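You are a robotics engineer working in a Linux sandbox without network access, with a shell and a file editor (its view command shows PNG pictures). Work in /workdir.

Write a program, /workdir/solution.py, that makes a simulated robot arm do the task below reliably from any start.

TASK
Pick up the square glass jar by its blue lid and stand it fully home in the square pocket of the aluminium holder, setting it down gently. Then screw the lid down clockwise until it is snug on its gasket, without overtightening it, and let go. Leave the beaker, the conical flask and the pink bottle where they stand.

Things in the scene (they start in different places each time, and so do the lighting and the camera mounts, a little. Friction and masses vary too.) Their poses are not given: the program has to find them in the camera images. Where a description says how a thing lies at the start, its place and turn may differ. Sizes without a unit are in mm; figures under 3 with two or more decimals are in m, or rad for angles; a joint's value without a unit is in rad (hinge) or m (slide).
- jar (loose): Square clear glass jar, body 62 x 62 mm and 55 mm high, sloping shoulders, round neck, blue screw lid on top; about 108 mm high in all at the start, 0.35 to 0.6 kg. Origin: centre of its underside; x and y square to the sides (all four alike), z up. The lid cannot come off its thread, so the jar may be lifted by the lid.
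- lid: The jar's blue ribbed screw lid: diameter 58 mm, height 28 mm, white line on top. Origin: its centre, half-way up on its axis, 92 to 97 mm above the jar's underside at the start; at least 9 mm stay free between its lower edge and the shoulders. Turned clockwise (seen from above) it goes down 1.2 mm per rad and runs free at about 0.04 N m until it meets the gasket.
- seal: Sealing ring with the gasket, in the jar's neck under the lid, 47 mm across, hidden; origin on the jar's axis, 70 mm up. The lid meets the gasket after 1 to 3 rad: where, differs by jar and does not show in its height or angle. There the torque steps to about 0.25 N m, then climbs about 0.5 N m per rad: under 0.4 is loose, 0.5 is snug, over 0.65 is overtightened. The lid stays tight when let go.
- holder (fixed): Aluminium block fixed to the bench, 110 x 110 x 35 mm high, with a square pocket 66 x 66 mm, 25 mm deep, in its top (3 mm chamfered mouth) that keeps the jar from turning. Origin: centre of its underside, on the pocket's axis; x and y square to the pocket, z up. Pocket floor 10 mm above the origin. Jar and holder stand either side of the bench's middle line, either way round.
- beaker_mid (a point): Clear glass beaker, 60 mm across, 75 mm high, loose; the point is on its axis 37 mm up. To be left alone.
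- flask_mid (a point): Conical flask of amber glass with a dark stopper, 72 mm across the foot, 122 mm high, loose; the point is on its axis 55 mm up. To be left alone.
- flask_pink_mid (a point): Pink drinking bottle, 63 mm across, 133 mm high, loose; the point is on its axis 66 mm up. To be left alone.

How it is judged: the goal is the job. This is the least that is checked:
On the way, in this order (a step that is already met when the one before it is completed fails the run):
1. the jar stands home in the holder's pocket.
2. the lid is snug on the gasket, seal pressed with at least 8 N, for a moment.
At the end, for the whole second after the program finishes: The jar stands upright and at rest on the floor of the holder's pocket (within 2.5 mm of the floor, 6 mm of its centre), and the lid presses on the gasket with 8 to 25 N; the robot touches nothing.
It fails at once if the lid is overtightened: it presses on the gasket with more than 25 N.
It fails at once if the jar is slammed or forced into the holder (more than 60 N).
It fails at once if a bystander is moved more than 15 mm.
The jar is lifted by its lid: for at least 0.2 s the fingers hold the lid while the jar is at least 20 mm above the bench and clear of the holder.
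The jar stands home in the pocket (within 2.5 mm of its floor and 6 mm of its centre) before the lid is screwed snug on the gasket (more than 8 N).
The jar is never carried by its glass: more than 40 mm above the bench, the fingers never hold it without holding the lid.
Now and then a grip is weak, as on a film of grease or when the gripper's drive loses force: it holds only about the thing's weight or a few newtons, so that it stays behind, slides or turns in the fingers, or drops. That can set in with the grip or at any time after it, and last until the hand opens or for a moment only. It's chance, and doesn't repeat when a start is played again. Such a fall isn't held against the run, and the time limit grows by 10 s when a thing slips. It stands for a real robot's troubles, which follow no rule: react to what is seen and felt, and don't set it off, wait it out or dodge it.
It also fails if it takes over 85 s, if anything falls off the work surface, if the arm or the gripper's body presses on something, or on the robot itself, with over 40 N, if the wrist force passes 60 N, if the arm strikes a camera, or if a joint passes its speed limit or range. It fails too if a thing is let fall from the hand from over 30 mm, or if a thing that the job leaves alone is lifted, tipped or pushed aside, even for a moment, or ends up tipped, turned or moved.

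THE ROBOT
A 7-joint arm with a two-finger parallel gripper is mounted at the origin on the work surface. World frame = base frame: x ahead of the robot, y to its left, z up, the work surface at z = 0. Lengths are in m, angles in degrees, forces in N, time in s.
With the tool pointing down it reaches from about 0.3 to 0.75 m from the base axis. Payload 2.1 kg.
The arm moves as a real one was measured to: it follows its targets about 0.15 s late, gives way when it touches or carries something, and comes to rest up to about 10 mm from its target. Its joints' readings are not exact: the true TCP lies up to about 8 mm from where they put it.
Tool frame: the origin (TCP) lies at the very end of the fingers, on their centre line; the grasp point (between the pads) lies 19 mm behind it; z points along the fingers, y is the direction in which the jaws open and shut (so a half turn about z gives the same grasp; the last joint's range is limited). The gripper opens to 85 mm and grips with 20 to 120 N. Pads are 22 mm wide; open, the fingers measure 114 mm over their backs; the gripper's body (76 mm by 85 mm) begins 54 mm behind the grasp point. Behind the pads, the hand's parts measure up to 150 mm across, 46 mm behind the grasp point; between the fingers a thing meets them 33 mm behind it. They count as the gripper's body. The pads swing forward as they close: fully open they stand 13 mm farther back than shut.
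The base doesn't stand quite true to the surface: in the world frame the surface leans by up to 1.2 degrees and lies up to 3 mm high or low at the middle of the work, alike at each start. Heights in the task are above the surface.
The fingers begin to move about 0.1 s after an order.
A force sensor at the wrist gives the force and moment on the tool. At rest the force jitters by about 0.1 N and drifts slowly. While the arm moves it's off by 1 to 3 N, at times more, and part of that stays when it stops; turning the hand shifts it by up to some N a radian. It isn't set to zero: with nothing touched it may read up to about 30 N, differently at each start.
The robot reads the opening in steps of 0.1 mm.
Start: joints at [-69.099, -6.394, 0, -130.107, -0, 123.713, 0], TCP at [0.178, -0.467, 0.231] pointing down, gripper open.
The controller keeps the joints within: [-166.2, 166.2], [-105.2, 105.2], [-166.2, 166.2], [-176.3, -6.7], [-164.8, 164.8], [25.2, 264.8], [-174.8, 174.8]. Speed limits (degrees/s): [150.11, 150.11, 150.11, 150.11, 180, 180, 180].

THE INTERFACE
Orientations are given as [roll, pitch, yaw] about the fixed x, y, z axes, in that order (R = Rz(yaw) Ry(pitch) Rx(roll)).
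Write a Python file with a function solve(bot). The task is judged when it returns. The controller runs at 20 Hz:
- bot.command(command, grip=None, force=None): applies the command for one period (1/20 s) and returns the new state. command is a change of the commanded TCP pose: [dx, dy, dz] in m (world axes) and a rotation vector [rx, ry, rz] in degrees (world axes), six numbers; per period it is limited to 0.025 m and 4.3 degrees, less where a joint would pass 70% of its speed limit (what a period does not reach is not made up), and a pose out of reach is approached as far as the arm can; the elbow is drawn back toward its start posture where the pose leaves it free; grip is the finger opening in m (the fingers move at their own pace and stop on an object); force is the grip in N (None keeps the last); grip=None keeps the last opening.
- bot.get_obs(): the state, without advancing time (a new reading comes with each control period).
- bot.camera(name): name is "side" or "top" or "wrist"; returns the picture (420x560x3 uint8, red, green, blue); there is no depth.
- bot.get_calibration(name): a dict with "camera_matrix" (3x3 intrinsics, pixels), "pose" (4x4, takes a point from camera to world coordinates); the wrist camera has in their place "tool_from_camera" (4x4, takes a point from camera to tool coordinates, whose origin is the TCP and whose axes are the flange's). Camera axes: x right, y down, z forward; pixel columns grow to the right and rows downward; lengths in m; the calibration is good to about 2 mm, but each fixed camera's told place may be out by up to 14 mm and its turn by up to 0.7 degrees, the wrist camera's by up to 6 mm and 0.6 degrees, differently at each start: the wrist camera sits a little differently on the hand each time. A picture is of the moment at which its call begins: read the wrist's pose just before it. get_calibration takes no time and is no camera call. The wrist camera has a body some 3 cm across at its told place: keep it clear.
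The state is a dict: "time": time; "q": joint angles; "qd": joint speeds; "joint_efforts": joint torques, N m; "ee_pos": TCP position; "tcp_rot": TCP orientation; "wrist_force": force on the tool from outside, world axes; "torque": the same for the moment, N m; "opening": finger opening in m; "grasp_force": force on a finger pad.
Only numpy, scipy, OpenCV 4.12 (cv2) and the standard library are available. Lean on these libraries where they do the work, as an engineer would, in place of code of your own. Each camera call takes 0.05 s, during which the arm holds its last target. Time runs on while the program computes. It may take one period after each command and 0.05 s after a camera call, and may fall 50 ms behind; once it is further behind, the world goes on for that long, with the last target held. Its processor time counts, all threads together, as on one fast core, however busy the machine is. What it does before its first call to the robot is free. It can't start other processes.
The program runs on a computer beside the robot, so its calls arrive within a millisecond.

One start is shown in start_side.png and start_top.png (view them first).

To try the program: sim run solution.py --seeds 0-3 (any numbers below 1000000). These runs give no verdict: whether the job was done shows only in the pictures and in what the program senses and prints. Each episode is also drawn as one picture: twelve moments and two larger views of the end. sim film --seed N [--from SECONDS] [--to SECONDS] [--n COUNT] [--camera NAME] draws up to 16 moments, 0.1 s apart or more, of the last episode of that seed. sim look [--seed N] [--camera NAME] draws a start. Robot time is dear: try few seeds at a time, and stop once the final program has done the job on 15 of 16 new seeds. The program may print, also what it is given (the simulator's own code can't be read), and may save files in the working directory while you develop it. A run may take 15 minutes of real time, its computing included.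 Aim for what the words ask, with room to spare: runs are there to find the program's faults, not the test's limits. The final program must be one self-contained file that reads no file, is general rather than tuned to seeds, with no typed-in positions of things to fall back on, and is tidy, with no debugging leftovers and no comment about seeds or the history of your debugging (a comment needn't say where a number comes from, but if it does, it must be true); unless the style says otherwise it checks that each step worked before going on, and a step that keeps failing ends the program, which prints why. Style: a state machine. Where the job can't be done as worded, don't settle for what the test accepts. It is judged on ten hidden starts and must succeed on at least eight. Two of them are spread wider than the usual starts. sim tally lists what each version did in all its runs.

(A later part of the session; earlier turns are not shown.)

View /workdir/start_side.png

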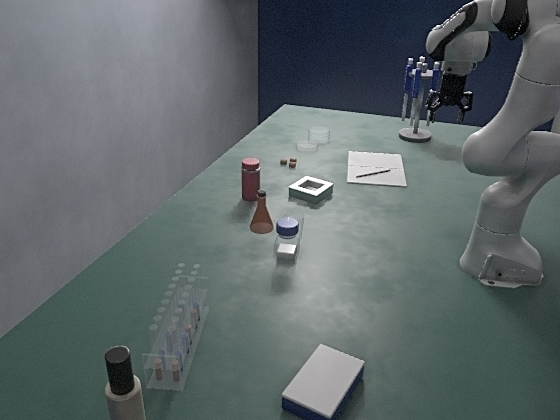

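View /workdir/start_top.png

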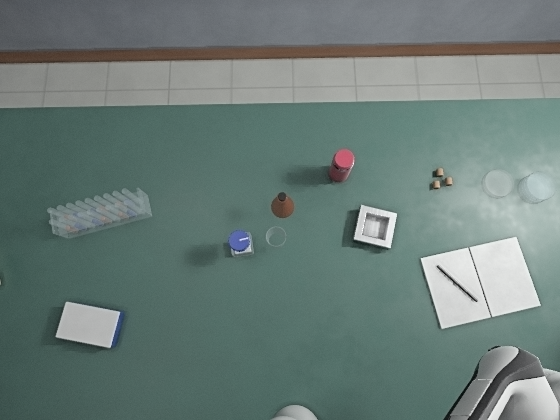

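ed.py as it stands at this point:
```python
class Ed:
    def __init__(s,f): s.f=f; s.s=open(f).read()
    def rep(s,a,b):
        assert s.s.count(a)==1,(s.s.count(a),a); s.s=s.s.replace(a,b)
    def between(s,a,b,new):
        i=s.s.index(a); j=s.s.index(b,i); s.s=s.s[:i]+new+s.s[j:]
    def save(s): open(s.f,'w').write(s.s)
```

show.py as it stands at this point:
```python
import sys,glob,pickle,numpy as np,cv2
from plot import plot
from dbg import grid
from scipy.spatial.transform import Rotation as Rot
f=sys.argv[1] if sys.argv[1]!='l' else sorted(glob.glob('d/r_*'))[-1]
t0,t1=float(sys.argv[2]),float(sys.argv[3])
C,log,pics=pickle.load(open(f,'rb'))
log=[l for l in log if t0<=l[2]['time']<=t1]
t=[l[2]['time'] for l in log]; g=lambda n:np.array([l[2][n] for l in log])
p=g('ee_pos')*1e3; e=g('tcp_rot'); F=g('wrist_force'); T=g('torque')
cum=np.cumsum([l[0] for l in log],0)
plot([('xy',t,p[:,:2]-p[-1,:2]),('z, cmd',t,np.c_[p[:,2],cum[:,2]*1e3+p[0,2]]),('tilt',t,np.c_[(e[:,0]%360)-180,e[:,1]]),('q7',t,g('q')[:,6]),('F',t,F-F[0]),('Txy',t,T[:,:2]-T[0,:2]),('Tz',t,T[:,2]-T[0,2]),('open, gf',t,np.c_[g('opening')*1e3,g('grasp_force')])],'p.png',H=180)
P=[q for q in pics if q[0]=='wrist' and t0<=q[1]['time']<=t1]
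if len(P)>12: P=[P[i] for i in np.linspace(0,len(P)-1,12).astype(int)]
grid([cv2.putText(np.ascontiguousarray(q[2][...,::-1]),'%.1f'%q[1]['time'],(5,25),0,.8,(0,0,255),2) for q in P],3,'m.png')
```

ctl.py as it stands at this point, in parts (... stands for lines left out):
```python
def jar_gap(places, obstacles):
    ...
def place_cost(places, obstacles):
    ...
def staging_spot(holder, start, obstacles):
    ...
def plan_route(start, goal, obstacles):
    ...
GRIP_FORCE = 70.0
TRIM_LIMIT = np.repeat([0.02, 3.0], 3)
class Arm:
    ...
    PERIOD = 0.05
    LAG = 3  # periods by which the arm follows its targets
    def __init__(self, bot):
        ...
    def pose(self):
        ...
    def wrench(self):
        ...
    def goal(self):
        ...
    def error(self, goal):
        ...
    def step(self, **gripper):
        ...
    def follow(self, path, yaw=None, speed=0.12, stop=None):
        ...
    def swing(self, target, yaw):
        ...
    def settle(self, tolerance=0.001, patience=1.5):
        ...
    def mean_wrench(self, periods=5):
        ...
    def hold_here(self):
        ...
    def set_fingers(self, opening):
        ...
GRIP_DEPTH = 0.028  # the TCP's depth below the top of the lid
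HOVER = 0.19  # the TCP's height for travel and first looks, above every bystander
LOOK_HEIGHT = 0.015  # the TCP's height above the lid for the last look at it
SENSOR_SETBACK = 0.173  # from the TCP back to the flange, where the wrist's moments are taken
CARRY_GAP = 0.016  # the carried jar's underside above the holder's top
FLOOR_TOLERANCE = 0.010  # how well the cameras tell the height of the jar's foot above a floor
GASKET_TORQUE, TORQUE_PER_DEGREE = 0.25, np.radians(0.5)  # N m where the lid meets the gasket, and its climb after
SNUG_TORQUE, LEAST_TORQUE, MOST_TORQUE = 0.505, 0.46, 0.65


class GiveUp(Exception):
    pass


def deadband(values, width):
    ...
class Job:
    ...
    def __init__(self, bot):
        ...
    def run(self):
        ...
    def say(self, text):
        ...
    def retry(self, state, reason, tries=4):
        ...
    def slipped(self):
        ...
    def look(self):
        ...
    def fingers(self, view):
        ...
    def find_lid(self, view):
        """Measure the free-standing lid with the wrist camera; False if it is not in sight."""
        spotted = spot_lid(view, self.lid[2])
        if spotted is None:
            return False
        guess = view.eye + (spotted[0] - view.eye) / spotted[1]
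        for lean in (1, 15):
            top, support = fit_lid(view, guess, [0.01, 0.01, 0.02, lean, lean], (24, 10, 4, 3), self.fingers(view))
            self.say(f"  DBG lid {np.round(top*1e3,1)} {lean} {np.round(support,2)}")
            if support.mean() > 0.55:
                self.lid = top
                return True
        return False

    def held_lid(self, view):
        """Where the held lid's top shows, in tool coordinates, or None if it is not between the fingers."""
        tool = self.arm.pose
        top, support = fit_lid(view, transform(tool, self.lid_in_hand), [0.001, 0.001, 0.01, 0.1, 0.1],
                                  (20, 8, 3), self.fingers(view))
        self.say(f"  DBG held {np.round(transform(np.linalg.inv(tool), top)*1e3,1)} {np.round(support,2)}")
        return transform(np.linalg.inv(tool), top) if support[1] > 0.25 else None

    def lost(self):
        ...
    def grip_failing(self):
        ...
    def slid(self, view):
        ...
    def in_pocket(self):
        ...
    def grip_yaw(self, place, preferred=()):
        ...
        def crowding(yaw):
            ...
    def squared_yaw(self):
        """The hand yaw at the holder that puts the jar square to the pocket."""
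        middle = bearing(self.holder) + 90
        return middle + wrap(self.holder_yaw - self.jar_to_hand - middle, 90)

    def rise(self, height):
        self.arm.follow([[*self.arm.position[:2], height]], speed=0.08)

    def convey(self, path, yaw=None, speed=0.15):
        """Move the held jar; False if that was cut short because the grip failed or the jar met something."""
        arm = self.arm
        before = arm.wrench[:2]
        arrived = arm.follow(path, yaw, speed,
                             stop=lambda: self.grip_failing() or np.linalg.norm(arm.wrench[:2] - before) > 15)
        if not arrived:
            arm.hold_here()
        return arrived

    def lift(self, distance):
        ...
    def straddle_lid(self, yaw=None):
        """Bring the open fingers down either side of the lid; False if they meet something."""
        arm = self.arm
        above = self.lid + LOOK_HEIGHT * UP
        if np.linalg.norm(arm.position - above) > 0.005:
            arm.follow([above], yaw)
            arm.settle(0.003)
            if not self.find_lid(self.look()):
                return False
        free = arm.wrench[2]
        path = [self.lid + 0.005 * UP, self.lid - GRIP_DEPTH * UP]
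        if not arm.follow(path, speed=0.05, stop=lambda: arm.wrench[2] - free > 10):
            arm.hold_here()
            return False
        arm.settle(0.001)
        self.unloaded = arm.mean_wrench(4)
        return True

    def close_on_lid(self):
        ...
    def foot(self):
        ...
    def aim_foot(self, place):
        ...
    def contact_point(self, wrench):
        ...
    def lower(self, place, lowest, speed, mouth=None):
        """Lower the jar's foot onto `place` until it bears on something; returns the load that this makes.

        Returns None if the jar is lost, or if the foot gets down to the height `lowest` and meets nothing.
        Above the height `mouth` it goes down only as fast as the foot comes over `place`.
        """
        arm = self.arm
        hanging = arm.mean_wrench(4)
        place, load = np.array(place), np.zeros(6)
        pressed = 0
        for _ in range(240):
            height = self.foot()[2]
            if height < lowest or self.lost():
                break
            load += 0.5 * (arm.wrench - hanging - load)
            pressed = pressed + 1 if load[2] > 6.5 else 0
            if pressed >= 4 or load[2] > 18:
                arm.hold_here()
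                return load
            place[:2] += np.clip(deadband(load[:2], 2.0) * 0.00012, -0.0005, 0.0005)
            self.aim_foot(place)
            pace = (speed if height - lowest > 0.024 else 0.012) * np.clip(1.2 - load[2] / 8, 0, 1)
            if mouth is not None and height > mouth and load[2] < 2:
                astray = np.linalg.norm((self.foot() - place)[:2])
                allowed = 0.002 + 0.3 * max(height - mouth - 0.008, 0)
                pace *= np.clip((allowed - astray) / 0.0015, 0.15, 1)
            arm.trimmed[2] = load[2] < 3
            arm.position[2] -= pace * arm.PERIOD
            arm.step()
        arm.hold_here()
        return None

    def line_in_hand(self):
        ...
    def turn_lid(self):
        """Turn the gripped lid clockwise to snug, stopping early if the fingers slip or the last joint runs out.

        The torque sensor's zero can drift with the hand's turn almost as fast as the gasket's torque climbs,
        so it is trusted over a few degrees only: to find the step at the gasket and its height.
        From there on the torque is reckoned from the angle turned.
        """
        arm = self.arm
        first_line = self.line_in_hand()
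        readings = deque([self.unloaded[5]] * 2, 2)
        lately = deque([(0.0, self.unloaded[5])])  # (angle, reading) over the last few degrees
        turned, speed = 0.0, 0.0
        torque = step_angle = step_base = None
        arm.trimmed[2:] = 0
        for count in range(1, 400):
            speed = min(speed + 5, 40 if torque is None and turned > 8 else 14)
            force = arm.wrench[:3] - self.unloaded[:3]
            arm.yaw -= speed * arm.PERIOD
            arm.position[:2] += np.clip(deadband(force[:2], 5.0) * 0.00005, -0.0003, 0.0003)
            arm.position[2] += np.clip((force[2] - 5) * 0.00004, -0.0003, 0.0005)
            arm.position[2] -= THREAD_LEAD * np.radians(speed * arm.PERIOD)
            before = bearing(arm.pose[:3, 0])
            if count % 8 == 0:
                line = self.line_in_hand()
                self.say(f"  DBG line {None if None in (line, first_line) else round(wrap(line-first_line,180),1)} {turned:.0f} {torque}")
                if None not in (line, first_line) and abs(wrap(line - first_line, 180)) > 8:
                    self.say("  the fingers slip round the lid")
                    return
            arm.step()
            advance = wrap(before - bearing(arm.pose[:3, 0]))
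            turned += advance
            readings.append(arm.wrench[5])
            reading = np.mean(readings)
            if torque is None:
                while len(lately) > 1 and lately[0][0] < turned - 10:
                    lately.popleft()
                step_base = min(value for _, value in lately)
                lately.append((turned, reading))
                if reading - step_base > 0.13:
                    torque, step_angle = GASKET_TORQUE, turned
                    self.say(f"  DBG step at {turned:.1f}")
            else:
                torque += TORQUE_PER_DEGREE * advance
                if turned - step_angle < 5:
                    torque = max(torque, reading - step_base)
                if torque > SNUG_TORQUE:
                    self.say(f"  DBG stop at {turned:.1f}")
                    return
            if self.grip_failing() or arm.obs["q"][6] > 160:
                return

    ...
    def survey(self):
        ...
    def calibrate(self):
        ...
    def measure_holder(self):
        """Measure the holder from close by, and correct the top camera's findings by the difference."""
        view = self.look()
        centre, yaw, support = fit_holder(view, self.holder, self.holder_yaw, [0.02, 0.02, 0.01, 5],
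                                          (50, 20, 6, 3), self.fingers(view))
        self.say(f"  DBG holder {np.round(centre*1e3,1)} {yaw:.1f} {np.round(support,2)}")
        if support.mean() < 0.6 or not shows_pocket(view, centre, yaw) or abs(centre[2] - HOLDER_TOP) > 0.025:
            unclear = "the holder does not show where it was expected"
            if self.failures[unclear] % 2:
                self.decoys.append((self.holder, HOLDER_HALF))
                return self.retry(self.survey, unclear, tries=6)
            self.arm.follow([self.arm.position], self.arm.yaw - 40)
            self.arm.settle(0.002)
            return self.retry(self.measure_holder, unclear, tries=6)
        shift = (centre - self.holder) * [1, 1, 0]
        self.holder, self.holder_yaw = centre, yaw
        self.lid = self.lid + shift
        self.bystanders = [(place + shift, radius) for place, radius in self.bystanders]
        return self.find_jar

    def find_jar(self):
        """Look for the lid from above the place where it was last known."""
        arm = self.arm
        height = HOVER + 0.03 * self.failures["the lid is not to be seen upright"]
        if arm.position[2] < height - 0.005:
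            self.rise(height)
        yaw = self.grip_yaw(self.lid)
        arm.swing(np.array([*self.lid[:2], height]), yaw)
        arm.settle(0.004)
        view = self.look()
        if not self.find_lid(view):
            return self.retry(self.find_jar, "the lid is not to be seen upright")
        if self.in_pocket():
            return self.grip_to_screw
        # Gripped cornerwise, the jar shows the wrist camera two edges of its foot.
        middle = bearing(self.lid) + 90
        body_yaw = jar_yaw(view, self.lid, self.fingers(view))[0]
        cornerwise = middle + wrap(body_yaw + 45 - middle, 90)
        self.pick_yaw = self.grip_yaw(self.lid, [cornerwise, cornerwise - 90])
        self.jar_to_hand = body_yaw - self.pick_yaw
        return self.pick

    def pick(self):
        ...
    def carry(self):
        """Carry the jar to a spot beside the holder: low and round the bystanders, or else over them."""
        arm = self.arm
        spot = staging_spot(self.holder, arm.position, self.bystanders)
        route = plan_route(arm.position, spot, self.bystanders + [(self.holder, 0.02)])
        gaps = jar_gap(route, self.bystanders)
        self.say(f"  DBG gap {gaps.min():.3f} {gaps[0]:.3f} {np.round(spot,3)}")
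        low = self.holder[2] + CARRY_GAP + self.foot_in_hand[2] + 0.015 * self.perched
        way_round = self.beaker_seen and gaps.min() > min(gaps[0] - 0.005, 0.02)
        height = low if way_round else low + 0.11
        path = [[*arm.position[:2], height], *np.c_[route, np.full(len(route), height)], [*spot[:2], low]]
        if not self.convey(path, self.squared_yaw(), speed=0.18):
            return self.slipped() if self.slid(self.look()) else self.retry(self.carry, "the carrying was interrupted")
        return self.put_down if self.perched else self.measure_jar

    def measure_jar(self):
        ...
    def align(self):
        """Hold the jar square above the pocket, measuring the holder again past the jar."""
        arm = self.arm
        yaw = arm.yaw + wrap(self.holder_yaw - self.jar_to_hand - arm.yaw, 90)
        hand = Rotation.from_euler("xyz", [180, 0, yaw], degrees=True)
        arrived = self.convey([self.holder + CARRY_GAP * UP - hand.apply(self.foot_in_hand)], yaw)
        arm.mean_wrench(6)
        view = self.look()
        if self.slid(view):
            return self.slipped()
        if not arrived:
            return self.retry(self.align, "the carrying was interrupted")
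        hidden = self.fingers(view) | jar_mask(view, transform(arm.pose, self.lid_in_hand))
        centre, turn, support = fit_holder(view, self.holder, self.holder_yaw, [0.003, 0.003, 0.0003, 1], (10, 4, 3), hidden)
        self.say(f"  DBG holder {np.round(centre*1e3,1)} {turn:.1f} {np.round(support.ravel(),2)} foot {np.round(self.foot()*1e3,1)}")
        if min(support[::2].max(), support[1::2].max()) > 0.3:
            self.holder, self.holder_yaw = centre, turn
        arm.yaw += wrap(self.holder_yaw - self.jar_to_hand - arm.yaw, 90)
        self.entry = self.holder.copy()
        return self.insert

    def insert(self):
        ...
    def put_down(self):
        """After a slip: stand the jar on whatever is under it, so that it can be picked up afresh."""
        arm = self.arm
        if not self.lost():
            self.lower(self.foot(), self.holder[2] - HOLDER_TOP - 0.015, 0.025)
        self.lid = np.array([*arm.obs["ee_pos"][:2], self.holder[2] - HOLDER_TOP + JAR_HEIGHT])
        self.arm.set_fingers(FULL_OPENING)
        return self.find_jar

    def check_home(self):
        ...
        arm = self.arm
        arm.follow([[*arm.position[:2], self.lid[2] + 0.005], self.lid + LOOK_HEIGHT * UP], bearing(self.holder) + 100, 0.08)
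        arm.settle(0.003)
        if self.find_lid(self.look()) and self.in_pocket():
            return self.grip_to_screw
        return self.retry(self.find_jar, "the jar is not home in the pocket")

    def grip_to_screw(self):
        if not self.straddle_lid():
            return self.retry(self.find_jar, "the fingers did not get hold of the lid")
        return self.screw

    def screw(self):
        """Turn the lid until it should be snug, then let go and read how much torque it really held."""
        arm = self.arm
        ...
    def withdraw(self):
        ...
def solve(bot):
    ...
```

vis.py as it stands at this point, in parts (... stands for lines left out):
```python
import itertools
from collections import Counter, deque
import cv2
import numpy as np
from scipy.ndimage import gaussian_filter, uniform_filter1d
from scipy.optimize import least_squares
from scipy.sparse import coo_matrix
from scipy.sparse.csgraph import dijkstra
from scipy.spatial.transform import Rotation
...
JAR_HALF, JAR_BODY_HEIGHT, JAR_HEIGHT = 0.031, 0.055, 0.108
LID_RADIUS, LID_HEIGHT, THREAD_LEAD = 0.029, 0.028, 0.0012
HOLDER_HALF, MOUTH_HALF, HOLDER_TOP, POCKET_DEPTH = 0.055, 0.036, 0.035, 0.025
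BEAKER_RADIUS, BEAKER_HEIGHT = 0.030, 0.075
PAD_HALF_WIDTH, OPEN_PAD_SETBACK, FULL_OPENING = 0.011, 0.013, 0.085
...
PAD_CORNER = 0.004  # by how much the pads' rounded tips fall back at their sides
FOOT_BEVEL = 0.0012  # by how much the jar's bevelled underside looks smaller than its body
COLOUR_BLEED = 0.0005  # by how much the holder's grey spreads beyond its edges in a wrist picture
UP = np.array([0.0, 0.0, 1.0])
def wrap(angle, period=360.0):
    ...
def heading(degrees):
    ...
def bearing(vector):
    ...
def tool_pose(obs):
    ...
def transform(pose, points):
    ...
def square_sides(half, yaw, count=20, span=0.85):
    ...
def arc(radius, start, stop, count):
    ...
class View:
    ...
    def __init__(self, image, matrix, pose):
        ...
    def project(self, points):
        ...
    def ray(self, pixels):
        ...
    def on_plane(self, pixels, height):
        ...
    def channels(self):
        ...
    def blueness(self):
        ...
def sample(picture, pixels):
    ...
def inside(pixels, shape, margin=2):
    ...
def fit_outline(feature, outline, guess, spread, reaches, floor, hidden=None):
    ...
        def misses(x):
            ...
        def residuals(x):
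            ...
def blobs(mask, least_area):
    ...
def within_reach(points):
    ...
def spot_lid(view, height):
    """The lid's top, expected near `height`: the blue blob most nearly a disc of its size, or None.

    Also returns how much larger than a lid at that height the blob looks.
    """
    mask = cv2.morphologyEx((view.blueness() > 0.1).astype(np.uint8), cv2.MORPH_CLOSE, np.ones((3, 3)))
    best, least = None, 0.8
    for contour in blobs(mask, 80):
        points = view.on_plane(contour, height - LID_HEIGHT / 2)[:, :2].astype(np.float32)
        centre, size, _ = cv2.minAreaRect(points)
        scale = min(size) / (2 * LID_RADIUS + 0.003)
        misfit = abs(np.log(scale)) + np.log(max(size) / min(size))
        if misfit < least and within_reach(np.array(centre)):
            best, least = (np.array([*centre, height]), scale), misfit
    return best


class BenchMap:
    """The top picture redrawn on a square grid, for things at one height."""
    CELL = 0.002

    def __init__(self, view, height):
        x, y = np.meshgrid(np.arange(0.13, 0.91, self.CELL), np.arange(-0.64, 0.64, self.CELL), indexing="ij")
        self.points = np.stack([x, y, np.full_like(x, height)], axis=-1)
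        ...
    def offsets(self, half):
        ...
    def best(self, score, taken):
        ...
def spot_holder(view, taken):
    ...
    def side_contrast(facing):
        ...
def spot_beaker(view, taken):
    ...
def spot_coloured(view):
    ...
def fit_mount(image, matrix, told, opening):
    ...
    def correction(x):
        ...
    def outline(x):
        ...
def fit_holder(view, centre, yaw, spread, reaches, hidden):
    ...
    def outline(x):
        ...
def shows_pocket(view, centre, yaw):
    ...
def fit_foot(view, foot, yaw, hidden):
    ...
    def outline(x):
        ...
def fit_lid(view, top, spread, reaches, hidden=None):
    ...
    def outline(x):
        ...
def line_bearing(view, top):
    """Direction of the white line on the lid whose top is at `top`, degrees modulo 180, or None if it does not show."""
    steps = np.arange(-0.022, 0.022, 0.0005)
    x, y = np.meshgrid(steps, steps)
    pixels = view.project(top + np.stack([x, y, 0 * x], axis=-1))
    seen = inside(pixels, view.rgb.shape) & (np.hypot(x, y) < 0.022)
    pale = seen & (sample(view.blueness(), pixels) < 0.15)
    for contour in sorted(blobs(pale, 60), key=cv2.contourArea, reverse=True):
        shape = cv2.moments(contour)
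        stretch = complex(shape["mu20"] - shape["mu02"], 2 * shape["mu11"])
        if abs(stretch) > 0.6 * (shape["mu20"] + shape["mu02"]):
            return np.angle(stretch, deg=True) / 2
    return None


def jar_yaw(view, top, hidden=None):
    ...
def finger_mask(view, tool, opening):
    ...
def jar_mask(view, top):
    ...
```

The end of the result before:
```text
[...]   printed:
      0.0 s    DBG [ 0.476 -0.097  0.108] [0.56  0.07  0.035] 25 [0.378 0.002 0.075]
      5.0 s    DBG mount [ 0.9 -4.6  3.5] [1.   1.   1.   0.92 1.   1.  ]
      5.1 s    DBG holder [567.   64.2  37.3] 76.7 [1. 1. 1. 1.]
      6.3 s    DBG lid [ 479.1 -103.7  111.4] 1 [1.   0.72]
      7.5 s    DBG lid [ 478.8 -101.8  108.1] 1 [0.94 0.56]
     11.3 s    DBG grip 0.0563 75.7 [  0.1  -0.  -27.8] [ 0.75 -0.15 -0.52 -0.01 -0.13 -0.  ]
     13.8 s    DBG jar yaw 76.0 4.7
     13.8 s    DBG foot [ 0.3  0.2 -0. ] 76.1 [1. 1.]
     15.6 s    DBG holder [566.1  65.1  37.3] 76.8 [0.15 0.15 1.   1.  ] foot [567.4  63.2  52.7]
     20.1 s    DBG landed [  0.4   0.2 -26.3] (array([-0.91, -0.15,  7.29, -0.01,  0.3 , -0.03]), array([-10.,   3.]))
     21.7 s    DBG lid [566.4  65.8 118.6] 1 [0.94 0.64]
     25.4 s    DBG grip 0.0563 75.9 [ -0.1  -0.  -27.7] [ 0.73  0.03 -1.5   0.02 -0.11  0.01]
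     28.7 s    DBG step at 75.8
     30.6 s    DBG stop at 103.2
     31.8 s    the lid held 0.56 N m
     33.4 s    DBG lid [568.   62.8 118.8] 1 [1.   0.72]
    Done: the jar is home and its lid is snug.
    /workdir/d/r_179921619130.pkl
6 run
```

```bash
cd /workdir; python3 - <<'E'
from ed import Ed
c=Ed('ctl.py')
c.rep("astray = np.linalg.norm((self.foot() - place)[:2])","astray = np.linalg.norm((self.foot() - place)[:2]) + JAR_HALF * np.radians(abs(arm.error(arm.goal())[5]))")
c.rep("allowed = 0.002 + 0.3","allowed = 0.0022 + 0.3")
c.save()
E
cat > inj.py <<'E'

_say = Job.say
_S = {}
def _s(self, text):
    _S.setdefault(text, self.arm.obs['time']); _say(self, text)
Job.say = _s
_cmd = _Log.command
def _c(s, c, **k):
    state, delay, dur, width, fake = CASE
    t = s.b.get_obs()['time']
    if k.get('grip') == FULL_OPENING and 'on' in _S: _S['done'] = 1
    if state == 'pick':
        if k.get('grip') == 0.0: _S.setdefault('closed', t)
        state = 'closed'
    if state in _S and 'done' not in _S and t >= _S[state] + delay:
        if 'on' not in _S: _S['on'] = t; k = dict(grip=width); print('  INJECT', t)
        elif t >= _S['on'] + dur: _S['done'] = 1; k = dict(grip=0.0)
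    o = _cmd(s, c, **k)
    if fake and 'on' in _S and ('done' not in _S or t < _S['on'] + dur + .3) and o['opening'] < .07 and o['opening']>.05: o = dict(o, opening=.0563, grasp_force=75.)
    return o
_Log.command = _c
_g=_Log.get_obs
def _go(s):
    o=_g(s)
    if CASE[4] and 'on' in _S and 'done' not in _S: o = dict(o, opening=.0563, grasp_force=75.)
    return o
_Log.get_obs=_go
E
cat > mk.sh <<'E'
(cat vis.py ctl.py wrap.py; echo "CASE=$2"; cat inj.py) > inj_$1.py; sim run inj_$1.py --seeds $3 > o_$1.txt
E
sh mk.sh A "('carry',1.6,.3,.062,1)" 16; sh mk.sh B "('pick',.7,1.2,.060,1)" 17; sh mk.sh C "('align',.85,.3,.062,1)" 18; sh mk.sh D "('screw',2.0,99,.060,1)" 19
for k in A B C D; do echo == $k; grep -v "DBG held\|DBG gap\|DBG grip\|DBG line -\?0\|DBG mount" o_$k.txt; done
```

```text
== A
seed 16: ran (53.47 s, 0.37 s of it while the program computed)
  peaks (forces smoothed over 0.04 s; joint_speed as a share of its limit): {'wrist_N': 11.92, 'joint_speed': 0.26}
  printed:
      0.0 s  survey
      0.0 s    DBG [0.418 0.2   0.108] [ 0.58  -0.314  0.035] 27 [ 0.51  -0.03   0.075]
      0.0 s  calibrate
      3.3 s  measure_holder
      3.4 s    DBG holder [ 594.3 -308.3   32.3] 27.5 [1. 1. 1. 1.]
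      3.4 s  find_jar
      6.1 s    DBG lid [428.9 206.5 114. ] 1 [1.   0.72]
      6.1 s  pick
      7.8 s    DBG lid [428.9 208.8 112.5] 1 [1.   0.61]
     12.8 s  carry
      INJECT 14.4167
     15.0 s    the jar slipped
     15.0 s  put_down
     15.7 s  find_jar
     18.4 s    DBG lid [374.7 -13.  112.3] 1 [0.97 0.89]
     18.4 s  pick
     19.8 s    DBG lid [374.9 -10.7 111.5] 1 [1.   0.61]
     24.8 s  carry
     26.9 s  measure_jar
     27.1 s    DBG jar yaw 27.5 4.8
     27.1 s    DBG foot [-0.2 -0.5  0. ] 27.7 [1. 1.]
     27.1 s  align
     28.9 s    DBG holder [ 594.4 -306.8   32.4] 27.6 [0.15 0.2  1.   1.  ] foot [ 596.9 -307.3   47.1]
     28.9 s  insert
     31.8 s    DBG landed [ 0.1 -0.2  0.7] (array([ 0.69, -0.14,  7.6 ,  0.1 ,  0.08,  0.  ]), array([-33.,  19.]))
     33.1 s    the jar caught on the pocket's mouth
     33.1 s  insert
     36.9 s    DBG landed [  3.   -1.1 -23.6] (array([0.09, 1.5 , 7.17, 0.38, 0.09, 0.02]), array([-15.,   0.]))
     37.4 s  check_home
     38.5 s    DBG lid [ 597.8 -307.6  116.9] 1 [1.   0.58]
     38.5 s  grip_to_screw
     41.8 s  screw
     45.4 s    DBG line 1.0 72 None
     45.9 s    DBG line 1.1 88 None
     46.3 s    DBG line 1.4 104 None
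     46.8 s    DBG line 1.3 120 None
     47.2 s    DBG line 1.0 136 None
     47.4 s    DBG step at 142.6
     47.7 s    DBG line 1.8 149 0.3085432402646
     48.1 s    DBG line 2.3 156 0.3628423701629058
     48.6 s    DBG line 2.4 161 0.41238574175945986
     49.0 s    DBG line 2.9 167 0.4616887397421983
     49.5 s    DBG stop at 172.4
     50.6 s    the lid held 0.55 N m
     50.6 s  withdraw
     52.1 s    DBG lid [ 594.9 -309.5  112.6] 1 [1.   0.75]
    Done: the jar is home and its lid is snug.
    /workdir/d/r_179921628937.pkl
seed 16 drawn, picture: /workdir/pics/film_30_16.png
1 run
== B
seed 17: ran (49.35 s, 0.4 s of it while the program computed)
  peaks (forces smoothed over 0.04 s; joint_speed as a share of its limit): {'wrist_N': 8.14, 'joint_speed': 0.37}
  printed:
      0.0 s  survey
      0.0 s    DBG [ 0.625 -0.275  0.108] [0.478 0.142 0.035] 25 [0.458 0.002 0.075]
      0.0 s  calibrate
      4.3 s  measure_holder
      4.3 s    DBG holder [497.3 130.5  38.3] 8.3 [1. 1. 1. 1.]
      4.3 s  find_jar
      6.3 s    DBG lid [ 642.  -293.2  109.1] 1 [1.   0.72]
      6.3 s  pick
      7.7 s    DBG lid [ 643.5 -291.3  105.5] 1 [1.   0.53]
      INJECT 11.65
     12.9 s    the jar slipped
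     12.9 s  put_down
     14.0 s  find_jar
     16.6 s    DBG lid [ 644.  -295.5  109.2] 1 [1.   0.78]
     16.6 s  pick
     17.9 s    DBG lid [ 645.7 -293.2  105.4] 1 [1.   0.58]
     23.2 s  carry
     26.9 s  measure_jar
     27.1 s    DBG jar yaw 8.5 5.1
     27.1 s    DBG foot [-2.3 -0.2 -0. ] 8.5 [1. 1.]
     27.1 s  align
     28.9 s    DBG holder [497.4 131.9  38.3] 8.5 [1.   0.2  0.15 1.  ] foot [498.3 132.   52.3]
     28.9 s  insert
     33.2 s    DBG landed [  1.4  -0.1 -25.6] (array([-0.18, -0.61,  7.67, -0.03,  0.17, -0.  ]), array([-19.,  18.]))
     33.8 s  check_home
     34.9 s    DBG lid [497.7 132.4 121.9] 1 [0.97 0.58]
     34.9 s  grip_to_screw
     38.0 s  screw
     43.2 s    DBG step at 125.7
     45.3 s    DBG stop at 155.1
     46.4 s    the lid held 0.57 N m
     46.4 s  withdraw
     48.0 s    DBG lid [499.5 130.7 118. ] 1 [1.   0.67]
    Done: the jar is home and its lid is snug.
    /workdir/d/r_179921634380.pkl
seed 17 drawn, picture: /workdir/pics/film_31_17.png
1 run
== C
seed 18: ran (41.59 s, 0.34 s of it while the program computed)
  peaks (forces smoothed over 0.04 s; joint_speed as a share of its limit): {'wrist_N': 15.84, 'joint_speed': 0.37}
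  printed:
      0.0 s  survey
      0.0 s    DBG [0.598 0.234 0.108] [ 0.592 -0.198  0.035] 25 [0.458 0.01  0.075]
      0.0 s  calibrate
      3.5 s  measure_holder
      3.5 s    DBG holder [ 593.8 -214.2   33.8] 5.2 [1. 1. 1. 1.]
      3.5 s  find_jar
      5.8 s    DBG lid [599.7 227.1 111. ] 1 [1.   0.83]
      5.8 s  pick
      7.2 s    DBG lid [597.6 228.7 109. ] 1 [0.97 0.58]
     12.3 s  carry
     16.5 s  measure_jar
     16.8 s    DBG jar yaw 5.5 4.8
     16.8 s    DBG foot [-1.   0.4  0. ] 5.8 [1. 1.]
     16.8 s  align
      INJECT 17.6417
     18.4 s    the jar slipped
     18.4 s  put_down
     19.4 s  find_jar
     21.6 s    DBG lid [ 649.1 -245.9  105.4] 1 [0.36 0.69]
     21.6 s    DBG lid [ 642.2 -239.3  100.5] 15 [0.5  0.75]
     21.6 s  pick
     23.3 s    DBG lid [ 661.9 -216.    62.2] 1 [0.53 0.19]
     23.3 s    DBG lid [ 655.  -220.9   72.2] 15 [0.47 0.19]
     23.7 s    the fingers did not get hold of the lid
     23.7 s  find_jar
     26.1 s    DBG lid [ 645.9 -245.1  105.6] 1 [0.47 0.75]
     26.1 s  pick
     27.6 s    DBG lid [ 650.3 -242.5  104.7] 1 [0.31 0.42]
     27.6 s    DBG lid [ 640.  -237.9  100.8] 15 [0.5  0.64]
     29.2 s    the fingers did not get hold of the lid
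     29.2 s  find_jar
     31.9 s    DBG lid [ 646.3 -245.1  105.7] 1 [0.44 0.72]
     31.9 s  pick
     33.2 s    DBG lid [ 650.9 -242.5  104.1] 1 [0.39 0.58]
     33.2 s    DBG lid [ 640.3 -237.5  100.9] 15 [0.47 0.67]
     34.7 s    the fingers did not get hold of the lid
     34.7 s  find_jar
     37.4 s    DBG lid [ 646.4 -245.3  106.3] 1 [0.44 0.78]
     37.4 s  pick
     38.7 s    DBG lid [ 650.9 -242.5  104. ] 1 [0.33 0.58]
     38.7 s    DBG lid [ 640.1 -237.7  101.1] 15 [0.5  0.64]
    Stopped: the fingers did not get hold of the lid (4 times)
    /workdir/d/r_179921639272.pkl
seed 18 drawn, picture: /workdir/pics/film_32_18.png
1 run
== D
seed 19: ran (46.8 s, 0.35 s of it while the program computed)
  peaks (forces smoothed over 0.04 s; joint_speed as a share of its limit): {'wrist_N': 10.62, 'joint_speed': 0.4}
  printed:
      0.0 s  survey
      0.0 s    DBG [0.466 0.285 0.108] [ 0.42  -0.224  0.035] 25 [0.554 0.054 0.075]
      0.0 s  calibrate
      3.8 s  measure_holder
      3.9 s    DBG holder [ 410.3 -245.2   35.3] 2.4 [1. 1. 1. 1.]
      3.9 s  find_jar
      6.9 s    DBG lid [463.7 269.8 116.6] 1 [0.97 0.67]
      6.9 s  pick
      8.2 s    DBG lid [461.9 272.  113.8] 1 [0.97 0.58]
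     13.2 s  carry
     16.4 s  measure_jar
     16.6 s    DBG jar yaw 3.0 3.9
     16.6 s    DBG foot [-0.5  0.7 -0. ] 3.0 [1. 1.]
     16.6 s  align
     18.4 s    DBG holder [ 411.6 -243.7   35.3] 2.5 [0.15 0.15 1.   1.  ] foot [ 412.3 -247.9   48.5]
     18.4 s  insert
     22.9 s    DBG landed [  1.4  -0.4 -24.4] (array([ 0.71,  0.39,  7.26,  0.07, -0.04, -0.02]), array([-20.,  -2.]))
     23.4 s  check_home
     25.1 s    DBG lid [ 413.3 -243.8  119.7] 1 [1.   0.61]
     25.1 s  grip_to_screw
     28.3 s  screw
      INJECT 30.3
     30.6 s    DBG line 6.8 30 None
     31.1 s    DBG line 23.1 46 None
     31.1 s    the fingers slip round the lid
     32.2 s    the lid held 0.00 N m
     32.2 s    the lid is not snug yet
     32.2 s  check_home
     33.6 s    DBG lid [ 413.2 -244.1  119.4] 1 [0.97 0.58]
     33.6 s  grip_to_screw
     35.4 s  screw
     40.7 s    DBG line 1.5 142 None
     40.8 s    DBG step at 145.4
     41.1 s    DBG line None 153 0.3318373741678875
     41.6 s    DBG line None 158 0.3813700789734329
     42.0 s    DBG line None 164 0.4293435417385471
     42.5 s    DBG line None 169 0.47735207350936154
     42.8 s    DBG stop at 173.0
     43.9 s    the lid held 0.55 N m
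     43.9 s  withdraw
     45.5 s    DBG lid [ 411.9 -245.7  113.7] 1 [1.   0.75]
    Done: the jar is home and its lid is snug.
    /workdir/d/r_179921644649.pkl
seed 19 drawn, picture: /workdir/pics/film_33_19.png
1 run
```

```bash
cd /workdir; python3 show.py d/r_179921644649.pkl 39.5 43; mv m.png m1.png; sim film --seed 18 --from 17.3 --to 20.5 --n 12 --camera wrist
```

View /workdir/pics/film_32_18.png

View /workdir/m1.png

```text
picture: /workdir/pics/part_0_18.png
```

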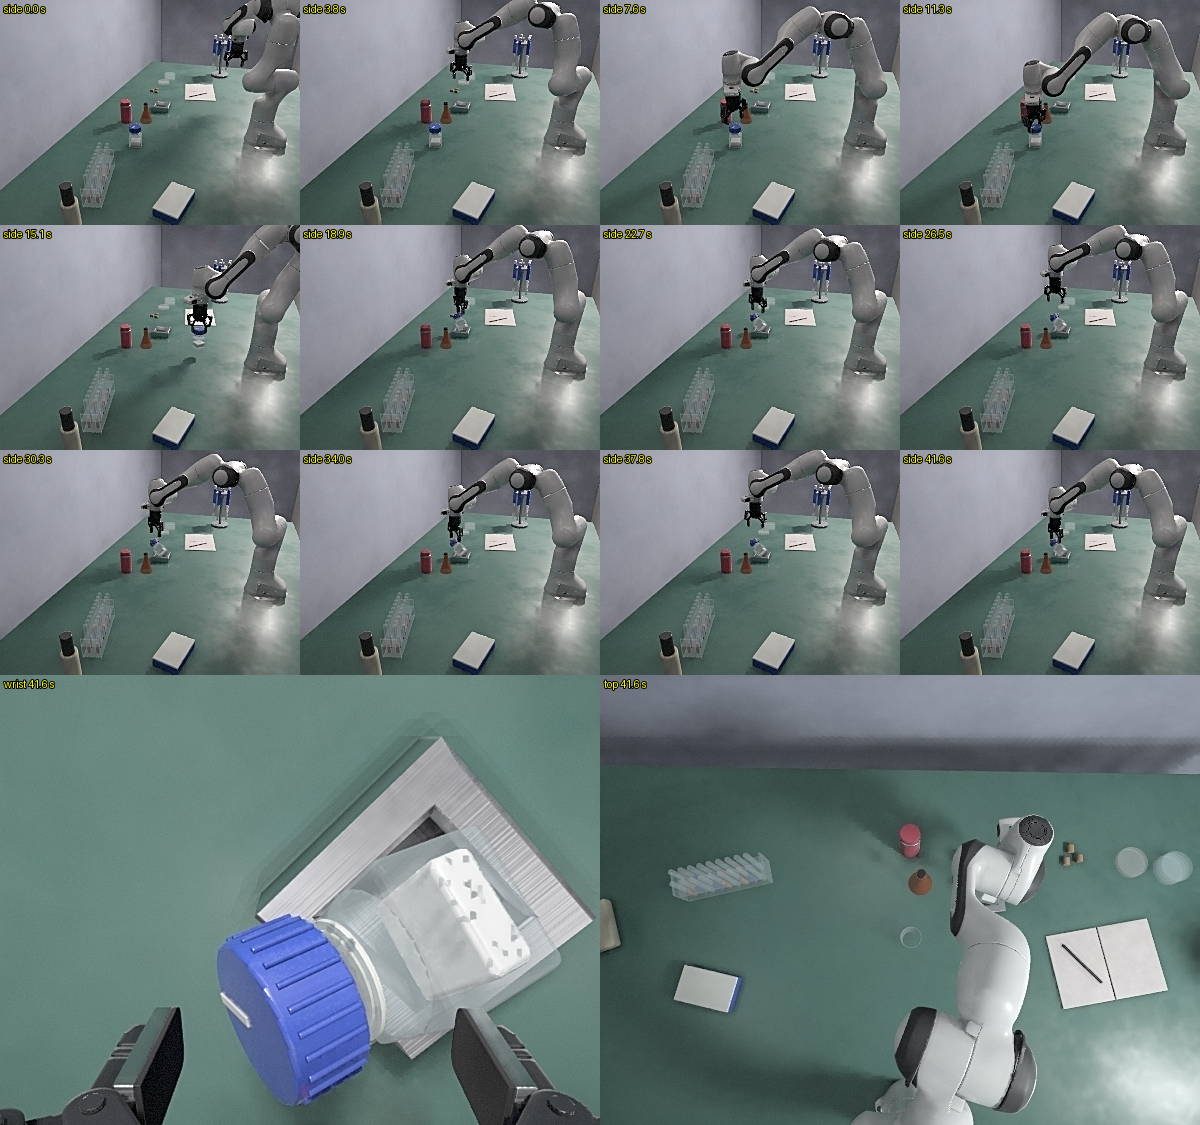

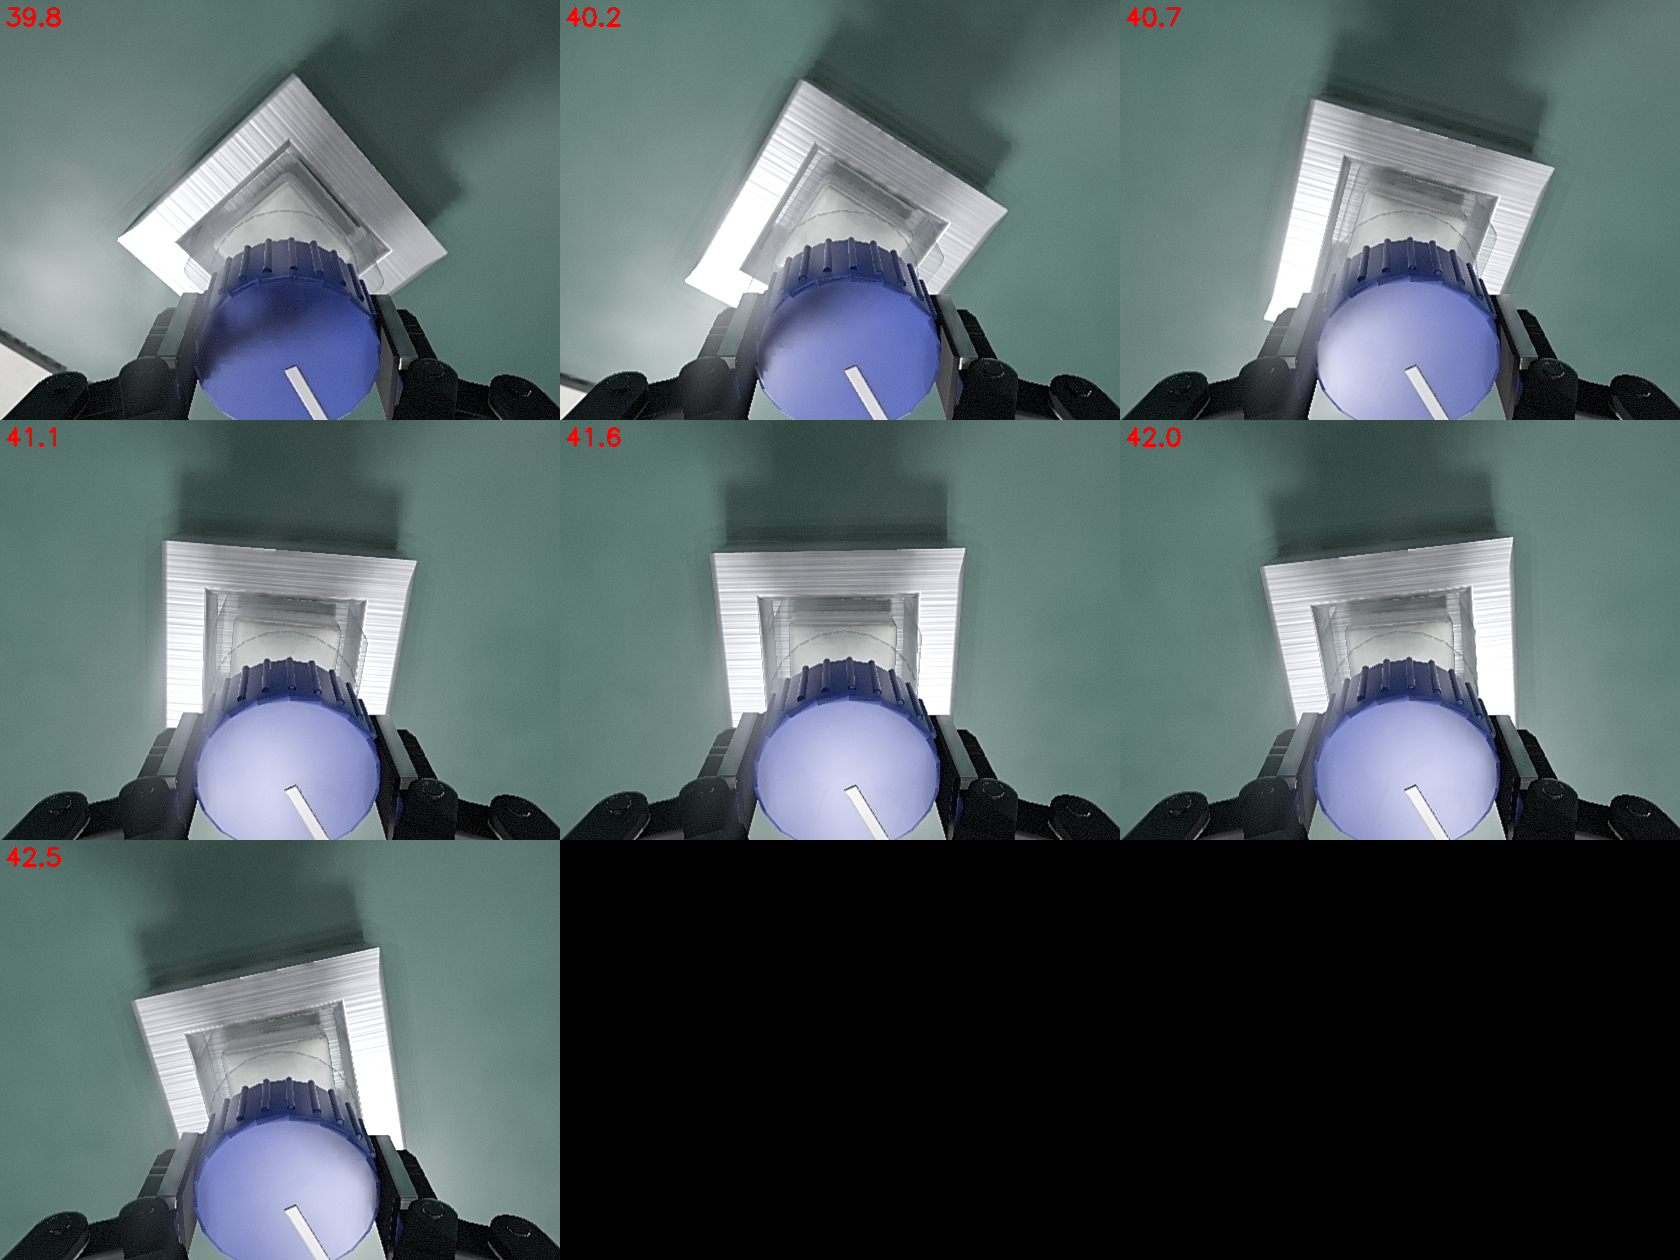

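```bash
cd /workdir; python3 - <<'E'
from ed import Ed
v=Ed('vis.py')
v.between("    pale = seen & (sample","    for contour in sorted",'''    blueness = sample(view.blueness(), pixels)
    around = cv2.morphologyEx(blueness, cv2.MORPH_CLOSE, np.ones((15, 15)))
    pale = seen & (blueness < 0.5 * around) & (around > 0.04)
''')
v.between("    mask = cv2.morphologyEx((view.blueness() > 0.1)","class BenchMap",'''    blueness = view.blueness()
    best, least = None, 0.8
    for level in (0.1, 0.04):  # glare makes the lid paler
        mask = cv2.morphologyEx((blueness > level).astype(np.uint8), cv2.MORPH_CLOSE, np.ones((3, 3)))
        for contour in blobs(mask, 80):
            points = view.on_plane(contour, height - LID_HEIGHT / 2)[:, :2].astype(np.float32)
            centre, size, _ = cv2.minAreaRect(points)
            scale = min(size) / (2 * LID_RADIUS + 0.003)
            misfit = abs(np.log(scale)) + np.log(max(size) / min(size))
            if misfit < least and within_reach(np.array(centre)):
                best, least = (np.array([*centre, height]), scale), misfit
        if least < 0.4:
            break
    return best


''')
v.save()
c=Ed('ctl.py')
c.between("        for lean in (1, 15):","    def held_lid",'''        for lean in (1, 15):
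            top, support = fit_lid(view, guess, [0.01, 0.01, 0.02, lean, lean], (24, 10, 4, 3), self.fingers(view))
            self.say(f"  DBG lid {np.round(top*1e3,1)} {lean} {np.round(support,2)}")
            if support[0] > 0.65 and support[1] > 0.25:
                self.lid = top
                return True
        return False

''')
c.rep("if support[1] > 0.25 else None","if support[1] > 0.12 else None")
c.rep('''            if not self.find_lid(self.look()):
                return False
''','''            self.find_lid(self.look())  # if glare spoils this closer look, the earlier one will do
''')
c.between('        height = HOVER + 0.03 * self.failures','        view = self.look()','''        unseen = "the lid is not to be seen upright"
        height = HOVER + 0.02 * self.failures[unseen]
        if arm.position[2] < height - 0.005:
            self.rise(height)
        arm.swing(np.array([*self.lid[:2], height]), bearing(self.lid) + 100 - 45 * self.failures[unseen])
        arm.settle(0.004)
''')
c.rep('self.retry(self.find_jar, "the lid is not to be seen upright")','self.retry(self.find_jar, unseen)')
c.between("    def convey","    def lift",'''    def convey(self, path, yaw=None, speed=0.15, over_bench=True):
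        """Move the held jar; False if that was cut short because the grip failed or the jar met something.

        Unless there is bare bench underneath to stand it on, a weakening grip is no reason to stop.
        """
        arm = self.arm
        before = arm.wrench[:2]
        failing = self.grip_failing if over_bench else self.lost
        arrived = arm.follow(path, yaw, speed, stop=lambda: failing() or np.linalg.norm(arm.wrench[:2] - before) > 15)
        if not arrived:
            arm.hold_here()
        return arrived

''')
c.between("        way_round = self.beaker_seen","            return self.slipped() if",'''        needed = np.minimum(0.03, gaps[0] - 0.004 + 0.2 * np.linalg.norm(route - route[0], axis=1))
        if self.beaker_seen and (gaps > needed).all():
            arrived = self.convey(np.c_[route, np.full(len(route), low)], self.squared_yaw(), 0.18)
        else:
            high = low + 0.11
            arrived = (self.convey([[*arm.position[:2], high]])
                       and self.convey(np.c_[route, np.full(len(route), high)], self.squared_yaw(), 0.18, over_bench=False)
                       and self.convey([[*spot[:2], low]]))
        if not arrived:
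''')
c.rep("- hand.apply(self.foot_in_hand)], yaw)","- hand.apply(self.foot_in_hand)], yaw, over_bench=False)")
c.rep('''            self.lower(self.foot(), self.holder[2] - HOLDER_TOP - 0.015, 0.025)''','''            over_pocket = np.linalg.norm((self.foot() - self.holder)[:2]) < 0.02
            self.lower(self.holder if over_pocket else self.foot(), self.holder[2] - HOLDER_TOP - 0.015, 0.025,
                       mouth=self.holder[2] if over_pocket else None)''')
c.rep("        turned, speed = 0.0, 0.0\n","        turned, speed, first_height = 0.0, 0.0, arm.obs[\"ee_pos\"][2]\n")
c.rep('''            if self.grip_failing() or arm.obs["q"][6] > 160:''','''            sunk = first_height - arm.obs["ee_pos"][2] - THREAD_LEAD * np.radians(turned)
            if self.grip_failing() or sunk > 0.006 or arm.obs["q"][6] > 160:''')
c.rep("MOST_TORQUE = 0.505,","MOST_TORQUE = 0.5,")
c.rep('''    def grip_to_screw(self):
        if not self.straddle_lid():''','''    def grip_to_screw(self):
        """Put the open fingers round the lid, with the last joint wound back for the turning."""
        if not self.straddle_lid(bearing(self.holder) + 100):''')
c.save()
E
cat > t14.py <<'E'
from vis import *
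import vis,pickle,glob
np.set_printoptions(precision=3,suppress=True,linewidth=190)
seen=set()
ob=BenchMap.best
for f in sorted(glob.glob('d/r_*'))[::-1]:
    C,log,pics=pickle.load(open(f,'rb'));k=round(C['top']['pose'][0][3],4)
    if k in seen: continue
    seen.add(k);W=[p for p in pics if p[0]=='wrist'];K=C['wrist']['camera_matrix']
    top=View(np.mean([p[2] for p in pics[:2]],0),C['top']['camera_matrix'],C['top']['pose']);S=[]
    BenchMap.best=lambda s,a,b:(lambda r:(S.append(r),r)[1])(ob(s,a,b))
    H,hy=spot_holder(top,[]);h1=max(r[1] for r in S);S.clear();spot_holder(top,[(H,.055)]);h2=max(r[1] for r in S);S.clear()
    lid=spot_lid(top,.108);T=[(lid[0],.031),(H,.055)]+spot_coloured(top);b=spot_beaker(top,T);spot_beaker(top,T+[(b,.02)])
    m,s=fit_mount(np.mean([w[2] for w in W[:3]],0),K,C['wrist']['tool_from_camera'],.0854)
    A=[]
    for _,o,im in W[-14:-1]:
        if .05<o['opening']<.06:
            P=tool_pose(o);a=line_bearing(View(im,K,P@m),transform(P,np.array([0,0,-.028])));A.append(np.nan if a is None else (a-bearing(P[:3,0]))%180)
    print(f[-10:],'holder %.2f %.2f'%(h1,h2),'lid %.2f'%lid[1],'beaker %.3f %.3f'%(S[0][1],S[1][1]),S[1][0],'line',np.ptp(A).round(1) if A else None)
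E
python3 t14.py
```

```text
644649.pkl holder 0.93 0.20 lid 1.01 beaker 0.021 0.017 [0.748 0.088 0.075] line 2.0
639272.pkl holder 0.84 0.22 lid 1.05 beaker 0.022 0.020 [0.748 0.018 0.075] line 0.4
634380.pkl holder 0.91 0.19 lid 1.02 beaker 0.023 0.016 [ 0.406 -0.392  0.075] line 1.2
628937.pkl holder 0.92 0.20 lid 1.02 beaker 0.025 0.020 [ 0.768 -0.038  0.075] line 2.6
619130.pkl holder 0.95 0.18 lid 1.00 beaker 0.025 0.020 [ 0.75  -0.012  0.075] line 1.6
618719.pkl holder 0.94 0.20 lid 1.04 beaker 0.025 0.018 [0.75  0.14  0.075] line 1.3
615455.pkl holder 0.83 0.17 lid 1.04 beaker 0.026 0.023 [0.774 0.072 0.075] line 1.2
615266.pkl holder 0.84 0.20 lid 1.02 beaker 0.023 0.015 [ 0.452 -0.396  0.075] line 1.4
615112.pkl holder 0.95 0.18 lid 1.03 beaker 0.022 0.016 [0.654 0.452 0.075] line 89.8
614784.pkl holder 0.97 0.23 lid 1.02 beaker 0.022 0.015 [ 0.442 -0.404  0.075] line 1.2
592688.pkl holder 0.95 0.22 lid 1.03 beaker 0.023 0.022 [0.72  0.078 0.075] line 1.2
591576.pkl holder 1.03 0.23 lid 0.99 beaker 0.023 0.016 [ 0.442 -0.41   0.075] line 1.8
590872.pkl holder 1.03 0.21 lid 0.99 beaker 0.022 0.016 [ 0.44  -0.398  0.075] line 1.2
568274.pkl holder 1.00 0.27 lid 1.06 beaker 0.024 0.016 [ 0.454 -0.4    0.075] line 0.9
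567862.pkl holder 0.93 0.22 lid 1.02 beaker 0.022 0.015 [0.76  0.148 0.075] line 1.9
567528.pkl holder 0.89 0.23 lid 0.97 beaker 0.025 0.015 [ 0.436 -0.398  0.075] line 1.9
550052.pkl holder 1.06 0.22 lid 0.99 beaker 0.021 0.016 [ 0.428 -0.396  0.075] line 47.8
518174.pkl holder 0.82 0.20 lid 0.99 beaker 0.021 0.016 [0.64  0.462 0.075] line 2.5
517810.pkl holder 0.88 0.22 lid 1.04 beaker 0.024 0.015 [0.802 0.07  0.075] line 27.4
495901.pkl holder 0.99 0.22 lid 1.01 beaker 0.024 0.015 [ 0.424 -0.406  0.075] line 1.8
```

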